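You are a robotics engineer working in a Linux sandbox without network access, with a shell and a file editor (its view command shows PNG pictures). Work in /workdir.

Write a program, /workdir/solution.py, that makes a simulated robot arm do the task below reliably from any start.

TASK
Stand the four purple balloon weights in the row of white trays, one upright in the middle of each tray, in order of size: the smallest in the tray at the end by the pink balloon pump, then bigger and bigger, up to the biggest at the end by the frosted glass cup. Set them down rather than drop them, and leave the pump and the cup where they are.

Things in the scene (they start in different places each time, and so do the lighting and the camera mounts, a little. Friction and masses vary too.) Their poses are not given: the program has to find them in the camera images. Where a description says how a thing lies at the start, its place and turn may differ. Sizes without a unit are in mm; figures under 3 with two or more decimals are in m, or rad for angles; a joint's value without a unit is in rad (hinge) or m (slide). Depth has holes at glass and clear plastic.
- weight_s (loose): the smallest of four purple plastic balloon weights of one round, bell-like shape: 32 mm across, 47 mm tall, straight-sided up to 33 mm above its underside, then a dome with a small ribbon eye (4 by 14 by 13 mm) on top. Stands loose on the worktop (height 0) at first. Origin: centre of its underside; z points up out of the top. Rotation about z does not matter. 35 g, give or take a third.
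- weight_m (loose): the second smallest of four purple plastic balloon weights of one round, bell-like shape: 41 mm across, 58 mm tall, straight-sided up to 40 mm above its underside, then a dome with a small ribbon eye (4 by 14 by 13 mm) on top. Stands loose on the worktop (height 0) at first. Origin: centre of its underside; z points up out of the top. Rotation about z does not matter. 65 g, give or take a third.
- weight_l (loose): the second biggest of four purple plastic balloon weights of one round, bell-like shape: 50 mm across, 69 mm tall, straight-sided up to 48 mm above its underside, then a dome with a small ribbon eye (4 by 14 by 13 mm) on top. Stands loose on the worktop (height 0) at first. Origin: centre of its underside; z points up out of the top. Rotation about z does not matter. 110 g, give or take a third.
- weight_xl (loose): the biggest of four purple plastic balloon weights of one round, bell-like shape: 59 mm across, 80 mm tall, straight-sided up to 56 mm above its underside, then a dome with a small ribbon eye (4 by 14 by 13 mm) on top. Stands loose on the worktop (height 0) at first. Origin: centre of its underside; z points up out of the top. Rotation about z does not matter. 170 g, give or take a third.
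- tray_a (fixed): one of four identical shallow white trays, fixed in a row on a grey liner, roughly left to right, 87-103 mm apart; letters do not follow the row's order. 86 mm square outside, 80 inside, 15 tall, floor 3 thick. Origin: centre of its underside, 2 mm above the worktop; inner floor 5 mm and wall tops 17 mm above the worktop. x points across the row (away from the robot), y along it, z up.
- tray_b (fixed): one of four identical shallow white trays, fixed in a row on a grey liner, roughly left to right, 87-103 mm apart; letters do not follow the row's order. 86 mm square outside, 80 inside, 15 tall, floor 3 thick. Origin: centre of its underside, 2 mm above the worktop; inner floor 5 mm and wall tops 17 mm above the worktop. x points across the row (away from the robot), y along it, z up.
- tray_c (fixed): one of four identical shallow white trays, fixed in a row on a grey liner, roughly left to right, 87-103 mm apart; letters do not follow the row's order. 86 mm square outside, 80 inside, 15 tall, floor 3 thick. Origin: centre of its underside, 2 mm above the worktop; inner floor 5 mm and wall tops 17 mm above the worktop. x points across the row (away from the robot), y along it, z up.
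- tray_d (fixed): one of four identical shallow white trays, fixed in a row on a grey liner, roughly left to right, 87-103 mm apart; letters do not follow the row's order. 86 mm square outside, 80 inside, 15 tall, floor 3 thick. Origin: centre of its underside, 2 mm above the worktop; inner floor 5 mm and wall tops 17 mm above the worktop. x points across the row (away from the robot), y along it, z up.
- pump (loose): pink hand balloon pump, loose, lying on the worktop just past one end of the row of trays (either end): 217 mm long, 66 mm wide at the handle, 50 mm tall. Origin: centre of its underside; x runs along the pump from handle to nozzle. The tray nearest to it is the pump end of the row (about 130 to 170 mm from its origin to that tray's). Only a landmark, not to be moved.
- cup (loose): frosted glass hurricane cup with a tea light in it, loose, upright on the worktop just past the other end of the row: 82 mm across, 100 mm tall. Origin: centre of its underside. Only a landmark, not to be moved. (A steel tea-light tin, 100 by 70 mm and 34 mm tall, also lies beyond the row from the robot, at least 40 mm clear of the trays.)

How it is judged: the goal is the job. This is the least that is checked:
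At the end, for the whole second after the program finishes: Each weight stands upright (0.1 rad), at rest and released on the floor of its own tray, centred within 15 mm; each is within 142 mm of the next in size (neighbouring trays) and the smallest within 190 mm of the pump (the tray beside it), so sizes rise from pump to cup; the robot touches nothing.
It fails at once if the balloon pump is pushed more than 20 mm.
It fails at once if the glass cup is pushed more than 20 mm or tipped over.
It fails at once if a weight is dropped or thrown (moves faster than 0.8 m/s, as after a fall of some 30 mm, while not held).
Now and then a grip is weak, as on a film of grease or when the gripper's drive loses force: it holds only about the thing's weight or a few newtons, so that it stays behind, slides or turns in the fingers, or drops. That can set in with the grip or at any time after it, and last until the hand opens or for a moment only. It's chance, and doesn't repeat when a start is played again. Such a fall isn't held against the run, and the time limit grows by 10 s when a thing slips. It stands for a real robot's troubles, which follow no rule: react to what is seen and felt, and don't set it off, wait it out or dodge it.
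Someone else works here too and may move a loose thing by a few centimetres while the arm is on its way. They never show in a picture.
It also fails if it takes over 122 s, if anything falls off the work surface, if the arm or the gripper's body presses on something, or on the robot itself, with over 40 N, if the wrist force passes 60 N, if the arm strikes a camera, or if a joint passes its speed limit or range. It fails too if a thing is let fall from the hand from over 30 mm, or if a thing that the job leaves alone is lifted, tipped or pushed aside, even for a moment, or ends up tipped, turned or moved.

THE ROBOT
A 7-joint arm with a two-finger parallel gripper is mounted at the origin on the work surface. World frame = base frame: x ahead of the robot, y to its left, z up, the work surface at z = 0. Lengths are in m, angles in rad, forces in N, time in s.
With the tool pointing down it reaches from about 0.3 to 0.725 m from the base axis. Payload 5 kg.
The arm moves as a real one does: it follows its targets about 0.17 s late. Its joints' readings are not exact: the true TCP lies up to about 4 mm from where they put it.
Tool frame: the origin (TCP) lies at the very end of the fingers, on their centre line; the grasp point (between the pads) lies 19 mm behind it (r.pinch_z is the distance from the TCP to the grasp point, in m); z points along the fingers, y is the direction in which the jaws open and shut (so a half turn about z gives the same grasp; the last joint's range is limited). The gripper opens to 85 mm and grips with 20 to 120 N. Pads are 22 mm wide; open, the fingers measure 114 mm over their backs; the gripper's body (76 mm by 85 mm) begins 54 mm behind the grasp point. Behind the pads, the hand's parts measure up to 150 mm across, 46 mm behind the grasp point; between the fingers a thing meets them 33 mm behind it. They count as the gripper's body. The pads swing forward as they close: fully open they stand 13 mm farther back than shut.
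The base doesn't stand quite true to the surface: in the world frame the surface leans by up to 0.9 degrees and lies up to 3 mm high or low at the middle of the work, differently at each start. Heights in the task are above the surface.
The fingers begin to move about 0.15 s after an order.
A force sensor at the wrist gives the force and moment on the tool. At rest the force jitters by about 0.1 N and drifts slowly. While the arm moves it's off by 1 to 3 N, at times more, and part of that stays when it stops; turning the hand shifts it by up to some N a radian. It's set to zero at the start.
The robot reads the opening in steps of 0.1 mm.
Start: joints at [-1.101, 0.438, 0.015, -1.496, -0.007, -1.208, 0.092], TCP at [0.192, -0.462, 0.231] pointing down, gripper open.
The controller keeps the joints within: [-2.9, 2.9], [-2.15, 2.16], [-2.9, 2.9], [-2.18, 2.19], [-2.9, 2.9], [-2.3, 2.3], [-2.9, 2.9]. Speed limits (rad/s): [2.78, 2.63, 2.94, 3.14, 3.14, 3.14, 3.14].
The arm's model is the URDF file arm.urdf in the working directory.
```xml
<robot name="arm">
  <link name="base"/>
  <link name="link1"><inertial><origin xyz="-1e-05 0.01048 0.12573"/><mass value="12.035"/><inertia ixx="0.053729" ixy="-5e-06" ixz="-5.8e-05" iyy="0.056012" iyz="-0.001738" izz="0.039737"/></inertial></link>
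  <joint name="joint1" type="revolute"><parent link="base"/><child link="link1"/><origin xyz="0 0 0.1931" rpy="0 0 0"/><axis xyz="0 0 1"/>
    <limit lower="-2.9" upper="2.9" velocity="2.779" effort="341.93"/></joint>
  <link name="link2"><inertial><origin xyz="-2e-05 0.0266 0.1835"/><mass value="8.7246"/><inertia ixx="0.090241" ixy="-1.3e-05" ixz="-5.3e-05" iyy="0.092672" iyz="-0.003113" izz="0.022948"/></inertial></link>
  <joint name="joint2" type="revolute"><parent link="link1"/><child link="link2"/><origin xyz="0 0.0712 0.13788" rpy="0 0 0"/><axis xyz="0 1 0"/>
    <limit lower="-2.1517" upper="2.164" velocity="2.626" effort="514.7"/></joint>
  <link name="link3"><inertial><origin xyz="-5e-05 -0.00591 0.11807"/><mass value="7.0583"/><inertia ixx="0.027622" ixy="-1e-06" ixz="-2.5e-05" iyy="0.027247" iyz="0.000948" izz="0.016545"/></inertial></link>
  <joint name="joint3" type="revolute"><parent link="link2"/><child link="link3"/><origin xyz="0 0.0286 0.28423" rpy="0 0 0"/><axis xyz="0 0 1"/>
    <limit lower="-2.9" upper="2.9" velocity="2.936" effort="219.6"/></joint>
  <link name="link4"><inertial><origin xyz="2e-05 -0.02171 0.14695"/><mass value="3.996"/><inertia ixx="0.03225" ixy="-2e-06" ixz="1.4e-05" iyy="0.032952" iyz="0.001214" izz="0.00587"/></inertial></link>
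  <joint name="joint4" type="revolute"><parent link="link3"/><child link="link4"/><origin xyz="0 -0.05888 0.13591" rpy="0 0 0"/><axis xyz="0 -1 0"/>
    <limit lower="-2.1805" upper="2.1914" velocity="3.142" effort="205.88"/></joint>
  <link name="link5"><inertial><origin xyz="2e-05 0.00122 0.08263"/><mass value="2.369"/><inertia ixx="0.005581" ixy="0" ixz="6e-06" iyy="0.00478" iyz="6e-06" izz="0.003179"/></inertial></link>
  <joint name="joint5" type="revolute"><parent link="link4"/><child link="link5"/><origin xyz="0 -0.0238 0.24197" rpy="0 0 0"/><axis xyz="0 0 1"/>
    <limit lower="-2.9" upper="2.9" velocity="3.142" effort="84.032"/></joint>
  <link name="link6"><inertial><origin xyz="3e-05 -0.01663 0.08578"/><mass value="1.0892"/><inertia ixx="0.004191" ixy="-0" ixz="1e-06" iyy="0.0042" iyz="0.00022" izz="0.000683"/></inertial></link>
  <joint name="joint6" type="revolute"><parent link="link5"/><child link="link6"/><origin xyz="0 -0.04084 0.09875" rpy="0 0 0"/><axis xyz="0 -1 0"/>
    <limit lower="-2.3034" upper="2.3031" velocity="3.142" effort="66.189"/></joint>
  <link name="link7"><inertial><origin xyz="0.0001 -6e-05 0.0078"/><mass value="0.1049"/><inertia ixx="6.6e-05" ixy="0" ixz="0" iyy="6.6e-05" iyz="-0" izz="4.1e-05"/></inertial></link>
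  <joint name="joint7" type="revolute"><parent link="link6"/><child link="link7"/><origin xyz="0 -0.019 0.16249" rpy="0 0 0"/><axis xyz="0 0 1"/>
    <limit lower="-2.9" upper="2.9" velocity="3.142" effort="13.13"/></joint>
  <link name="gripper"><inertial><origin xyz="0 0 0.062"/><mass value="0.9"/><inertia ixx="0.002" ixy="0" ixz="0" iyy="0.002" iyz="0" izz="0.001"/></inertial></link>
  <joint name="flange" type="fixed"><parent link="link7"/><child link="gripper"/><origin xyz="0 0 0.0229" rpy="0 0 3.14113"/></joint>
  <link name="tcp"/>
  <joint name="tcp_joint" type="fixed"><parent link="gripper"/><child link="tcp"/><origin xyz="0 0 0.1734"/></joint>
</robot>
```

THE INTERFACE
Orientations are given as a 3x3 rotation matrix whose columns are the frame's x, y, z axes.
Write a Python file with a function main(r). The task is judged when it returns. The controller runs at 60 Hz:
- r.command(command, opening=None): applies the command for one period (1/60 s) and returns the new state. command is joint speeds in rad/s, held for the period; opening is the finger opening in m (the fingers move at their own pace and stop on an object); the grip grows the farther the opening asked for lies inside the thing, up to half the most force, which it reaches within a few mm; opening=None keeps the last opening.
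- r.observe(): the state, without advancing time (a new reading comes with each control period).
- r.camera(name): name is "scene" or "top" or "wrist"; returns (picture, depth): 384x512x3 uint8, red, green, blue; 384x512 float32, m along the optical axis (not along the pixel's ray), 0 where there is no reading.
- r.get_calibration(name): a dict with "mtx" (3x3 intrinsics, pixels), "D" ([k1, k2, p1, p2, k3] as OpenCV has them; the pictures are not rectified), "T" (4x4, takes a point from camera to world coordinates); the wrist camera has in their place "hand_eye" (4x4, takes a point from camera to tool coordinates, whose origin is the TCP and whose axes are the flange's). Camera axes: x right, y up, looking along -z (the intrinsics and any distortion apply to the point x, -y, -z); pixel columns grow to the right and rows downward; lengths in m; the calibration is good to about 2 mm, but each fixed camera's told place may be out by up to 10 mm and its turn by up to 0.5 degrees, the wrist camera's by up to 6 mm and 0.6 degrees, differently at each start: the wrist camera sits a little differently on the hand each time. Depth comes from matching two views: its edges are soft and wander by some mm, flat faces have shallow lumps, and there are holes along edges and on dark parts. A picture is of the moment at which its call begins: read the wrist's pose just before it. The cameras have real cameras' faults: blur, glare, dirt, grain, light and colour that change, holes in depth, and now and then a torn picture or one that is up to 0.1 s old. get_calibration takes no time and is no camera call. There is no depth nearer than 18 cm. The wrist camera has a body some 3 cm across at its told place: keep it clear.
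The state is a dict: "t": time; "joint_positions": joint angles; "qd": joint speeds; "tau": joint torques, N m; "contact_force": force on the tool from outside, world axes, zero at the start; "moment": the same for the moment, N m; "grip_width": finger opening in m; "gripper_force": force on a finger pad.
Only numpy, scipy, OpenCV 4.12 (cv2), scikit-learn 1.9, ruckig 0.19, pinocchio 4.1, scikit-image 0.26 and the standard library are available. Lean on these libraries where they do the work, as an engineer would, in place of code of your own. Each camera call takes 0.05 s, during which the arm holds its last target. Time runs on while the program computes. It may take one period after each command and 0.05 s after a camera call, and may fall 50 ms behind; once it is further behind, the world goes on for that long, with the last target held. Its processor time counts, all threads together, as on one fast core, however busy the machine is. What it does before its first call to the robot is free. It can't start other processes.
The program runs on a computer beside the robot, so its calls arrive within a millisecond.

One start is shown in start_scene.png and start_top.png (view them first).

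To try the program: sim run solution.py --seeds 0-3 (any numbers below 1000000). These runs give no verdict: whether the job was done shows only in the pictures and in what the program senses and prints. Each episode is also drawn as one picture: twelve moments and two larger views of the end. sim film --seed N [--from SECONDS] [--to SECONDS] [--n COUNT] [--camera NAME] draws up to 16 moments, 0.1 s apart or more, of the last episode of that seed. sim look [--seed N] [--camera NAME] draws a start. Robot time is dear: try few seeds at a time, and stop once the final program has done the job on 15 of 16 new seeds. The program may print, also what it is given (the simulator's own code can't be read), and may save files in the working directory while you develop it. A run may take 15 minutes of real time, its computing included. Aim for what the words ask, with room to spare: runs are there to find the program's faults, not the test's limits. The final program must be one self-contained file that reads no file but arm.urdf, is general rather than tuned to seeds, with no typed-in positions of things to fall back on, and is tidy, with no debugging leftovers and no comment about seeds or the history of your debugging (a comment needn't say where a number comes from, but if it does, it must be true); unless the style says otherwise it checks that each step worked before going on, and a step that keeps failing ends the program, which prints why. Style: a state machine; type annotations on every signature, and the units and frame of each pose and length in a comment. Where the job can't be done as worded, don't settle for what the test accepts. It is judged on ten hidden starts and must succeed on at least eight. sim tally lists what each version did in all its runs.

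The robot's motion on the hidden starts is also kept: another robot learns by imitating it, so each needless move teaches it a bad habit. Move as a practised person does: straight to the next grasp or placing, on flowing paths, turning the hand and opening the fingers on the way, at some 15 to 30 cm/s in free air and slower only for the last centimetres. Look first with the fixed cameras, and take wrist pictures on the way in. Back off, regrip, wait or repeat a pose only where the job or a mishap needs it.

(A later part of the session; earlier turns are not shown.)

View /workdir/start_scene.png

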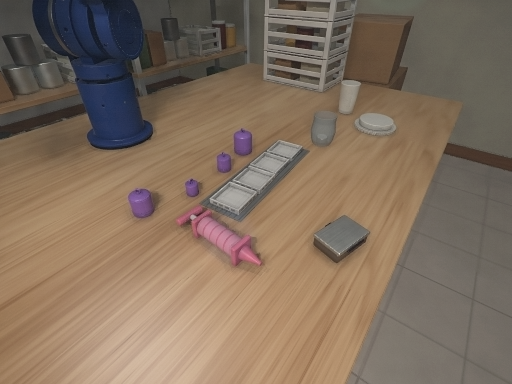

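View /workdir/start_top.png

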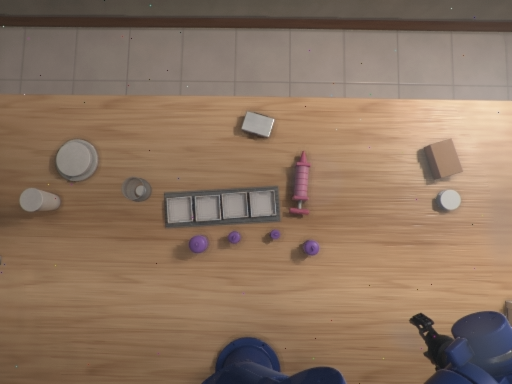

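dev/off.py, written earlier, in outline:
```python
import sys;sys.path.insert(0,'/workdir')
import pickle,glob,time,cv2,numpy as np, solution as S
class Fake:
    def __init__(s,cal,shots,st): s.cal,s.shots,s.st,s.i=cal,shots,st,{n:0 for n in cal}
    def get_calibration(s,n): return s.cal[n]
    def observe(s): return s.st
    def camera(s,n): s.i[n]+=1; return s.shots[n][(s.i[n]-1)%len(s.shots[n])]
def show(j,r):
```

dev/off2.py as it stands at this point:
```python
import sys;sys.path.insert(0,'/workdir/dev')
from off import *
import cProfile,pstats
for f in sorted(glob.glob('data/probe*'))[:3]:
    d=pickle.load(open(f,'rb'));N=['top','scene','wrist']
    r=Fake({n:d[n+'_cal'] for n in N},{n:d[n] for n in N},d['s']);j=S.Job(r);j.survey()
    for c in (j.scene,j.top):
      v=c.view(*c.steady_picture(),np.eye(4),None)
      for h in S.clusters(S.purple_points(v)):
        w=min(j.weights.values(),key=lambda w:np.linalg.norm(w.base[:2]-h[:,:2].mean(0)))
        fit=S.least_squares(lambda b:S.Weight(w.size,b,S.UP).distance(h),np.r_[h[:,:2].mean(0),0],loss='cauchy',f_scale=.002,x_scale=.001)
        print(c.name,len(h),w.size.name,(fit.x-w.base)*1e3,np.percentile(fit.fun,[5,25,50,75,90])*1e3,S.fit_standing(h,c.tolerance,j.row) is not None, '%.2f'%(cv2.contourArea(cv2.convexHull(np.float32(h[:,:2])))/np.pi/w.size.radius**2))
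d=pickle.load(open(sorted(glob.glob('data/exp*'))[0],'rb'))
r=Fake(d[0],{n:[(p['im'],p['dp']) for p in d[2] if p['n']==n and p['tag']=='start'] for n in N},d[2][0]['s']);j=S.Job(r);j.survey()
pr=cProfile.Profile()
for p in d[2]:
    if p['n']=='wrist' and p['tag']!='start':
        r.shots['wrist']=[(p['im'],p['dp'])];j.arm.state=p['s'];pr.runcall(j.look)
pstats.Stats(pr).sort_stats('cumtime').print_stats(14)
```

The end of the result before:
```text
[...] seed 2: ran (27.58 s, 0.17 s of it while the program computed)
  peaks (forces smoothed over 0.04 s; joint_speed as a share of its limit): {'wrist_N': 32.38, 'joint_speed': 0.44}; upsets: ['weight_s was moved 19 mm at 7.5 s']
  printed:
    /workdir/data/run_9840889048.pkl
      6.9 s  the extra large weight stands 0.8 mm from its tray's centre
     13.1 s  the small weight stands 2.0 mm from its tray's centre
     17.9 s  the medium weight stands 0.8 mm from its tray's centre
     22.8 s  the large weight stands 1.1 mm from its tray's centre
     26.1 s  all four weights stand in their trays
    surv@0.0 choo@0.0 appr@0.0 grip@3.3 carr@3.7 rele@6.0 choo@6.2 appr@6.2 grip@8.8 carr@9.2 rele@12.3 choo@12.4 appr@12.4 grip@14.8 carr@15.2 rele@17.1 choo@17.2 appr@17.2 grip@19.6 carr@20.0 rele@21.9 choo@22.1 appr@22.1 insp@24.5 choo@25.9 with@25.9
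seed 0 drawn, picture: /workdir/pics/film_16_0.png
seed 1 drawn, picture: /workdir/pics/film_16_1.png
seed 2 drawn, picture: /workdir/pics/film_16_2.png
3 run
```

```bash
cd /workdir; cat > dev/replay.py <<'E'
import sys;sys.path.insert(0,'/workdir/dev')
from off import *
f=sys.argv[1];d=pickle.load(open(f,'rb'));N=['top','scene','wrist']
t0=float(sys.argv[2]) if len(sys.argv)>2 else 0;t1=float(sys.argv[3]) if len(sys.argv)>3 else 999
r=Fake(d['cal'],{n:[(p[2],p[3]) for p in d['pics'] if p[0]==n and p[4]=='survey'] for n in N},d['pics'][0][1]);j=S.Job(r);j.survey()
print('he',(j.wrist.mount[:3,3]-r.cal['wrist']['hand_eye'][:3,3])*1e3,[(s.name[0],w.base[:2]*1e3) for s,w in j.weights.items()],'\n',j.row.centres.ravel()*1e3)
A=[]
for n,st,im,dp,state in d['pics']:
    if state=='survey' or n!='wrist': continue
    r.shots['wrist']=[(im,dp)];j.arm.state=st;j.arm.joints=st['joint_positions'];T=j.arm.tool();n0={k:len(v) for k,v in j.row.readings.items()}
    seen=j.look()
    if t0<=st['t']<=t1:
      print('%.2f'%st['t'],state[:4],T[:3,3]*1e3,'v%.2f'%j.arm.side_speed(),'zt %.1f'%(j.planes[-1][0]@np.r_[T[:2,3],1]*1e3),[(s.name[0],w.base[:2]*1e3) for s,w in seen.items()],{'%d%s'%(k[0],'xy'[k[1]]):round(float(v[-1][0])*1e3,1) for k,v in sorted(j.row.readings.items()) if len(v)>n0.get(k,0)})
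      a=im[...,::-1].copy();a[dp==0]=a[dp==0]*.6+np.array([0,60,0]);cv2.putText(a,'%.2f'%st['t'],(5,25),0,.9,(0,0,255),2);A.append(cv2.resize(a,(384,288)))
print(j.row.centres.ravel()*1e3)
A+=[A[0]*0]*(-len(A)%4);cv2.imwrite('pics/r.png',np.vstack([np.hstack(A[i:i+4]) for i in range(0,len(A),4)]))
E
cat > dev/trace.py <<'E'
import sys;sys.path.insert(0,'/workdir/dev')
from off import *
d=pickle.load(open(sys.argv[1],'rb'));a=S.Arm(Fake(d['cal'],{},d['log'][0][0]))
L=d['log'];t=np.array([l[0]['t'] for l in L]);P=np.array([a.forward(l[0]['joint_positions'])[:3,3] for l in L])
if len(sys.argv)>2:
    for i in np.flatnonzero((t>=float(sys.argv[2]))&(t<=float(sys.argv[3])))[::int(sys.argv[4]) if len(sys.argv)>4 else 2]:
        s,o,n,ref=L[i];print('%.2f'%t[i],n[:4],ref[:3]*1e3,np.degrees(ref[3:]),P[i]*1e3,'o %.1f w %.1f gf %.1f'%(o*1e3,s['grip_width']*1e3,s['gripper_force']),s['contact_force'])
V=np.linalg.norm(np.gradient(P,t,axis=0),axis=1);I=np.full((1000,1500,3),255,'uint8')
def pl(y,y0,k,c): cv2.polylines(I,[np.c_[t/t[-1]*1490,y0-y*k].astype('int32')],False,c,1,cv2.LINE_AA);cv2.line(I,(0,y0),(1500,y0),(200,200,200))
pl(V,200,500,(0,0,0));pl(P[:,2],420,900,(255,0,0));pl(np.array([np.linalg.norm(l[0]['contact_force']) for l in L]),600,3,(0,0,255));pl(np.array([l[0]['gripper_force'] for l in L]),600,3,(0,150,0))
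cv2.line(I,(0,50),(1500,50),(220,220,220))
cv2.polylines(I,[np.c_[750-P[:,1]*1500,990-P[:,2]*1500].astype('int32')],False,(0,0,0),1,cv2.LINE_AA)
for s in range(0,int(t[-1]),2): cv2.putText(I,str(s),(int(s/t[-1]*1490),620),0,.5,(0,0,0))
cv2.imwrite('pics/t.png',I)
E
export OMP_NUM_THREADS=1 OPENBLAS_NUM_THREADS=1; python3 dev/replay.py data/run_9840889048.pkl 17 | sed 's/array//g';python3 dev/replay.py data/run_9840524088.pkl | sed 's/array//g'; python3 dev/trace.py data/run_9840524088.pkl 3.9 7.4 4
```

View /workdir/pics/r.png

View /workdir/pics/t.png

```text
he [ 5.1 -1.3 -0.3] [('s', ([548.9, 298.7])), ('m', ([429.2, -59.2])), ('l', ([495.9,  39.4])), ('e', ([ 483.8, -136.5]))] 
 [ 606.  -218.2  636.1 -129.1  669.7  -39.2  706.5   50.6]
17.92 appr [ 625.1 -126.8   98.9] v0.12 zt -1.0 [('s', ([ 598.6, -221.5])), ('m', ([ 629. , -130.6]))] {'0x': 638.0, '0y': 3.7, '1x': 635.2, '1y': 98.1, '2x': 635.3, '2y': 192.2, '3y': 287.1}
18.55 appr [528.9  -7.  141. ] v0.27 zt -0.5 [] {'1x': 618.7, '1y': 107.9, '2x': 618.4, '2y': 202.2, '3x': 622.1, '3y': 297.6}
18.85 appr [499.6  34.  133.9] v0.07 zt -0.3 [('l', ([491.1,  40.5]))] {'2x': 634.0, '2y': 192.7, '3x': 637.1, '3y': 288.0}
19.10 appr [495.7  39.7 105.8] v0.01 zt -0.2 [('m', ([692.2,  42. ])), ('l', ([491.1,  40.1]))] {'2x': 633.5, '2y': 192.0, '3x': 637.9, '3y': 288.0}
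22.77 appr [664.8 -43.  109.5] v0.02 zt 0.0 [('e', ([701.6,  45.7])), ('m', ([ 627.6, -130.5])), ('l', ([662.4, -42.6]))] {'0x': 637.0, '0y': 4.3, '1x': 633.9, '1y': 98.7, '2x': 633.9, '2y': 193.0, '3x': 638.1, '3y': 288.7}
23.72 appr [690.5  21.1 140.7] v0.08 zt 0.7 [('l', ([660.3, -41.6])), ('e', ([699.7,  46.5]))] {'1x': 631.8, '1y': 99.6, '2x': 631.5, '2y': 194.2, '3x': 635.0, '3y': 289.7}
24.02 appr [694.5  34.9 131.8] v0.05 zt 0.9 [('l', ([660. , -41.2])), ('e', ([699.6,  46.9]))] {'1x': 630.6, '1y': 99.9, '2x': 631.4, '2y': 194.6, '3x': 634.7, '3y': 290.4}
24.25 appr [694.3  38.6  99.6] v0.02 zt 1.1 [('l', ([659. , -41.6])), ('e', ([699.4,  46.7]))] {'1x': 630.9, '1y': 99.9, '2x': 631.5, '2y': 194.6, '3x': 634.5, '3y': 290.1}
25.92 insp [ 629.2 -128.5  136. ] v0.01 zt -1.2 [('s', ([ 597. , -220.8])), ('m', ([ 627.5, -129.9])), ('l', ([661.8, -41.8]))] {'0x': 635.4, '0y': 4.4, '1x': 632.6, '1y': 99.1, '2x': 632.5, '2y': 194.2, '3x': 636.6}
[ 598.1 -219.   628.3 -129.5  660.6  -41.9  697.6   46.8]
he [3.9 3.5 0.4] [('s', ([439.4, 107.6])), ('e', ([450.9, 245. ])), ('m', ([ 418.2, -232.8])), ('l', ([ 437.4, -106.8]))] 
 [ 584.8  103.5  587.7    4.5  587.8  -82.5  585.7 -181.5]
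2.05 appr [ 380.5 -271.2  149.4] v0.27 zt 0.2 [('m', ([ 439.1, -235.4]))] {'1x': 608.6, '2x': 607.0, '2y': -89.6, '3x': 606.1, '3y': -186.7}
2.52 appr [ 434.7 -234.7  100.4] v0.05 zt 4.9 [('m', ([ 427. , -249.5])), ('l', ([ 447. , -125.3]))] {'1y': -14.2, '2x': 595.9, '2y': -103.5, '3x': 594.7, '3y': -200.9}
3.68 appr [ 431.7 -251.6  100.9] v0.02 zt 5.0 [('m', ([ 427.4, -249.2]))] {'2x': 595.7, '2y': -103.3, '3x': 594.9, '3y': -200.9}
7.88 appr [602.8  -5.1 103.6] v0.13 zt 3.0 [('s', ([445.2,  89.4])), ('m', ([609.7, -11.8]))] {'0x': 595.8, '0y': 85.7, '1x': 597.7, '1y': -11.7, '2y': -99.8, '3y': -196.9}
8.82 appr [491.3  62.1 121.7] v0.26 zt 4.0 [('s', ([446. ,  92.3])), ('m', ([609. , -11.7]))] {'0x': 593.9, '0y': 86.2, '1x': 596.4, '1y': -10.7, '2y': -99.1}
9.32 appr [450.1  93.6  88.2] v0.01 zt 4.3 [('s', ([445.9,  92.6]))] {'0x': 593.0, '0y': 86.5, '1x': 596.0, '1y': -11.1}
12.75 appr [589.5  92.7  90.5] v0.10 zt 3.1 [('s', ([593.9,  88.3]))] {'0x': 594.7, '0y': 86.7, '1x': 597.2, '1y': -10.3, '2x': 596.2, '2y': -98.5}
13.37 appr [492.1 201.7 158.1] v0.27 zt 4.2 [('s', ([593. ,  89.6])), ('e', ([457.4, 238. ]))] {}
13.87 appr [460.8 239.5 121.5] v0.00 zt 4.3 [('e', ([457.1, 238.2]))] {}
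18.57 appr [ 587.7 -196.3  125.9] v0.15 zt 3.6 [('e', ([ 597.3, -197.7]))] {'1y': -13.0, '2x': 597.4, '2y': -101.8, '3x': 595.9, '3y': -199.0}
19.00 appr [ 496.2 -153.8  144.5] v0.27 zt 4.3 [('m', ([610.1, -13.3])), ('l', ([ 446.6, -123.9])), ('e', ([ 597.4, -198.1]))] {'1x': 596.9, '1y': -13.2, '2x': 596.1, '2y': -101.7, '3x': 595.0, '3y': -198.9}
19.52 appr [ 452.2 -128.9  110.3] v0.00 zt 4.6 [('m', ([609.9, -13.3])), ('l', ([ 446.5, -124.1]))] {'0y': 84.5, '1x': 597.2, '1y': -13.7, '2x': 595.6, '2y': -102.0, '3x': 594.6, '3y': -199.5}
23.02 appr [600.7 -88.5 115.7] v0.15 zt 9.3 [] {'0y': 89.7, '1x': 599.7, '1y': -8.2, '2x': 597.8, '2y': -96.5, '3x': 597.0, '3y': -193.4}
23.07 appr [602.5 -80.  123.4] v0.19 zt 3.2 [('s', ([594.2,  87.1])), ('m', ([609.9, -12.3])), ('l', ([ 597.2, -100.6]))] {'0x': 596.2, '0y': 85.6, '1x': 597.8, '1y': -12.3, '2x': 596.8, '2y': -100.4, '3x': 595.7, '3y': -198.0}
24.17 insp [ 595.3 -101.9  139.9] v0.01 zt 3.3 [('s', ([594.4,  87.5])), ('m', ([610.1, -12.3])), ('l', ([ 597. , -100.5])), ('e', ([ 597.1, -197.8]))] {'0x': 596.0, '0y': 85.5, '1x': 598.2, '1y': -12.5, '2x': 596.8, '2y': -100.7, '3x': 595.7, '3y': -198.0}
24.73 appr [601.9 -63.1 139.5] v0.23 zt 3.2 [('s', ([594.3,  87.8])), ('m', ([610. , -11.9])), ('l', ([ 597.1, -100.2])), ('e', ([ 596.7, -197.1]))] {'0x': 595.7, '0y': 85.8, '1x': 597.9, '1y': -12.3, '2x': 596.7, '2y': -100.1, '3x': 595.7, '3y': -197.8}
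25.22 appr [612.8 -12.3 101.8] v0.02 zt 2.9 [('s', ([594.6,  87.7])), ('m', ([609.4, -12.2]))] {'0x': 595.4, '0y': 85.9, '1x': 597.9, '1y': -11.9, '2x': 596.6, '2y': -99.7, '3x': 596.6, '3y': -196.9}
28.62 with [597.2 -11.8 124. ] v0.01 zt 3.6 [('s', ([594. ,  88.1])), ('m', ([599.9, -10.8])), ('l', ([ 596.7, -100.2]))] {'0x': 595.4, '0y': 86.2, '1x': 597.5, '1y': -11.5, '2x': 596.3, '2y': -99.3, '3x': 596.1, '3y': -196.6}
[ 595.1   88.   597.5   -9.8  596.6  -98.6  596.4 -195.9]
3.90 appr [ 427.4 -249.2   43.7] [-67.4   0. ] [ 428.  -249.4   68.2] o 67.0 w 67.0 gf 0.0 [-0.7  0.2 -0.3]
3.97 appr [ 427.4 -249.2   33.8] [-67.4   0. ] [ 428.5 -249.4   59.2] o 67.0 w 67.0 gf 0.0 [-0.4  0.3 -1.3]
4.03 appr [ 427.4 -249.2   26.7] [-67.4   0. ] [ 428.7 -249.4   49.6] o 67.0 w 67.0 gf 0.0 [ 0.   0.9 -0.4]
4.10 appr [ 427.4 -249.2   23.5] [-67.4   0. ] [ 428.4 -249.1   40. ] o 67.0 w 67.0 gf 0.0 [-0.2  0.2 -0.4]
4.17 appr [ 427.4 -249.2   22.9] [-67.4   0. ] [ 427.6 -248.6   31.6] o 67.0 w 67.0 gf 0.0 [-0.1  0.2 -0.5]
4.23 grip [ 427.4 -249.2   22.9] [-67.4   0. ] [ 426.9 -248.2   26. ] o 40.1 w 67.0 gf 0.0 [ 0.2 -0.2 -1. ]
4.30 grip [ 427.4 -249.2   22.9] [-67.4   0. ] [ 426.9 -248.1   23.6] o 40.1 w 67.0 gf 0.0 [ 0.1  0.3 -0.5]
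4.37 grip [ 427.4 -249.2   22.9] [-67.4   0. ] [ 427.5 -248.7   23.3] o 40.1 w 63.5 gf 0.0 [ 0.3 -0.1  0.5]
4.43 grip [ 427.4 -249.2   22.9] [-67.4   0. ] [ 427.9 -249.1   23.3] o 40.1 w 53.9 gf 0.0 [ 0.  0. -0.]
4.50 grip [ 427.4 -249.2   22.9] [-67.4   0. ] [ 428.1 -249.2   23.3] o 40.1 w 43.9 gf 0.0 [0.  0.2 0.1]
4.57 grip [ 427.4 -249.2   22.9] [-67.4   0. ] [ 428.1 -249.2   23.3] o 40.1 w 40.5 gf 15.8 [-0.6  2.6 14. ]
4.63 carr [ 427.5 -249.1   23.3] [-67.4   0. ] [ 428.1 -249.2   23.3] o 40.1 w 40.5 gf 15.9 [-0.6  2.8 13.6]
4.70 carr [ 428.5 -247.8   25.7] [-67.4   0. ] [ 428.1 -249.2   23.3] o 40.1 w 40.5 gf 15.9 [-0.8  2.7 13.7]
4.77 carr [ 431.6 -243.7   32. ] [-67.4   0. ] [ 428.1 -249.2   23.3] o 40.1 w 40.5 gf 15.9 [-0.6  2.3 13.4]
4.83 carr [ 437.4 -236.1   41.9] [-67.4   0. ] [ 428.1 -249.2   23.5] o 40.1 w 40.5 gf 15.5 [-0.6 -0.3 -1.3]
4.90 carr [ 445.7 -225.3   53.2] [-67.4   0. ] [ 426.8 -246.4   25.7] o 40.1 w 40.3 gf 15.8 [-0.9 -0.7 -1.9]
4.97 carr [ 455.5 -212.5   64. ] [-67.4   0. ] [ 428.  -240.    32.4] o 40.1 w 40.3 gf 15.8 [-1.8 -1.5 -1.4]
5.03 carr [ 465.6 -199.2   72.2] [-67.4   0. ] [ 436.4 -231.8   43.1] o 40.1 w 40.3 gf 15.8 [-1.1 -1.1 -0.4]
5.10 carr [ 475.7 -186.    76.2] [-67.4   0. ] [ 447.4 -221.3   54.7] o 40.1 w 40.3 gf 15.8 [-0.2  0.1 -0.4]
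5.17 carr [ 485.9 -172.7   77.2] [-67.4   0. ] [ 458.9 -209.2   64.6] o 40.1 w 40.3 gf 15.8 [-0.2 -0.7  0.5]
5.23 carr [ 496.  -159.5   77.3] [-67.4   0. ] [ 470.  -196.3   71.2] o 40.1 w 40.3 gf 15.8 [ 0.6  1.2 -0.5]
5.30 carr [ 506.1 -146.2   77.3] [-67.4   0. ] [ 480.7 -183.2   75.7] o 40.1 w 40.3 gf 15.8 [-0.4 -0.6 -0. ]
5.37 carr [ 516.2 -133.    77.3] [-67.4   0. ] [ 491.7 -170.1   79.1] o 40.1 w 40.3 gf 15.8 [-0.3 -0.5 -0.6]
5.43 carr [ 526.3 -119.8   77.3] [-67.4   0. ] [ 502.2 -156.9   80.7] o 40.1 w 40.3 gf 15.8 [ 0.3 -0.1 -1.5]
5.50 carr [ 536.5 -106.5   77.3] [-67.4   0. ] [ 512.3 -143.7   80.9] o 40.1 w 40.3 gf 15.8 [-0.2 -0.6 -0.4]
5.57 carr [546.6 -93.3  77.3] [-67.4   0. ] [ 522.2 -130.4   80.6] o 40.1 w 40.3 gf 15.8 [2.  0.6 0. ]
5.63 carr [556.7 -80.   77.3] [-67.4   0. ] [ 532.1 -117.1   80.4] o 40.1 w 40.3 gf 15.8 [ 0.5  1.  -0.6]
5.70 carr [566.8 -66.8  77.3] [-67.4   0. ] [ 542.3 -103.9   80.3] o 40.1 w 40.3 gf 15.8 [-0.6 -0.3 -1.6]
5.77 carr [576.9 -53.5  77.3] [-67.4   0. ] [552.5 -90.6  80.4] o 40.1 w 40.3 gf 15.8 [ 0.   0.5 -1. ]
5.83 carr [586.9 -40.4  77.3] [-67.4   0. ] [562.8 -77.4  80.5] o 40.1 w 40.3 gf 15.8 [ 0.2 -0.  -0.6]
5.90 carr [595.9 -28.7  76.7] [-67.4   0. ] [573.  -64.2  80.6] o 40.1 w 40.3 gf 15.8 [-0.7  0.6 -1. ]
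5.97 carr [602.7 -19.9  73.7] [-67.4   0. ] [583.2 -51.1  80.6] o 40.1 w 40.3 gf 15.8 [-1.1 -0.1 -1.1]
6.03 carr [606.7 -14.5  66.9] [-67.4   0. ] [592.8 -39.   79.9] o 40.1 w 40.3 gf 15.8 [ 0.3 -0.3  0.7]
6.10 carr [608.3 -12.4  57.4] [-67.4   0. ] [601.  -28.7  77.4] o 40.1 w 40.3 gf 15.8 [0.4 1.1 0.2]
6.17 carr [608.6 -12.1  47.3] [-67.4   0. ] [606.1 -21.3  72. ] o 40.1 w 40.3 gf 15.8 [1.5 0.7 0. ]
6.23 carr [608.6 -12.1  38.9] [-67.4   0. ] [605.6 -17.   63.5] o 40.1 w 40.3 gf 15.8 [-1.   1.6  0.1]
6.30 carr [608.6 -12.1  33.9] [-67.4   0. ] [605.7 -15.1  53.4] o 40.1 w 40.3 gf 15.8 [ 0.3  0.3 -1.5]
6.37 carr [608.6 -12.1  32.1] [-67.4   0. ] [606.9 -14.4  44.3] o 40.1 w 40.3 gf 15.8 [-0.2  0.4 -1.8]
6.43 carr [608.6 -12.1  31.1] [-67.4   0. ] [607.5 -14.3  37.8] o 40.1 w 40.3 gf 15.8 [ 0.4  0.6 -1.1]
6.50 carr [608.6 -12.1  30.1] [-67.4   0. ] [608.2 -14.2  34.2] o 40.1 w 40.3 gf 15.8 [ 0.2 -0.3 -1.5]
6.57 carr [608.6 -12.1  29.1] [-67.4   0. ] [609.2 -13.8  32.9] o 40.1 w 40.3 gf 15.8 [-0.   0.3 -0.9]
6.63 carr [608.6 -12.1  28.1] [-67.4   0. ] [610.3 -13.3  32.7] o 40.1 w 40.3 gf 15.8 [ 0.2 -0.  -0.6]
6.70 carr [608.6 -12.1  27.1] [-67.4   0. ] [611.1 -12.8  32.4] o 40.1 w 40.3 gf 15.8 [-0.3 -0.4 -0.3]
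6.77 carr [608.6 -12.1  26.1] [-67.4   0. ] [611.3 -12.5  31.5] o 40.1 w 40.3 gf 15.8 [ 0.1 -0.1 -0.4]
6.83 carr [608.6 -12.1  25.1] [-67.4   0. ] [610.6 -12.3  29.9] o 40.1 w 40.3 gf 15.8 [-0.1  0.3 -1.3]
6.90 carr [608.6 -12.1  24.1] [-67.4   0. ] [609.9 -12.2  28.1] o 40.1 w 40.3 gf 15.8 [-0.   0.1 -1. ]
6.97 carr [608.6 -12.1  23.1] [-67.4   0. ] [609.5 -12.2  26.6] o 40.1 w 40.3 gf 15.8 [-0.2  0.3 -0.4]
7.03 rele [609.5 -12.2  26.1] [-67.4   0. ] [609.5 -12.2  26. ] o 61.0 w 40.5 gf 18.8 [-2.2  0.1 37.3]
7.10 rele [609.5 -12.2  26.3] [-67.4   0. ] [609.5 -12.2  25.9] o 61.0 w 40.5 gf 18.9 [-4.3  0.1 39.6]
7.17 rele [609.5 -12.2  26.3] [-67.4   0. ] [609.2 -12.1  25.5] o 61.0 w 44.0 gf 0.0 [-1.8  0.6 -2. ]
7.23 appr [609.5 -12.2  26.7] [-67.4   0. ] [609.4 -12.2  25.6] o 61.0 w 53.6 gf 0.0 [ 0.4 -0.1  0.5]
7.30 appr [609.5 -12.2  29.1] [-67.4   0. ] [609.3 -12.2  25.6] o 61.0 w 60.8 gf 0.0 [ 0.2 -0.1  0.3]
7.37 appr [609.5 -12.2  35.5] [-67.4   0. ] [609.3 -12.2  25.6] o 61.0 w 61.1 gf 0.0 [-0.1  0.   0.1]
```

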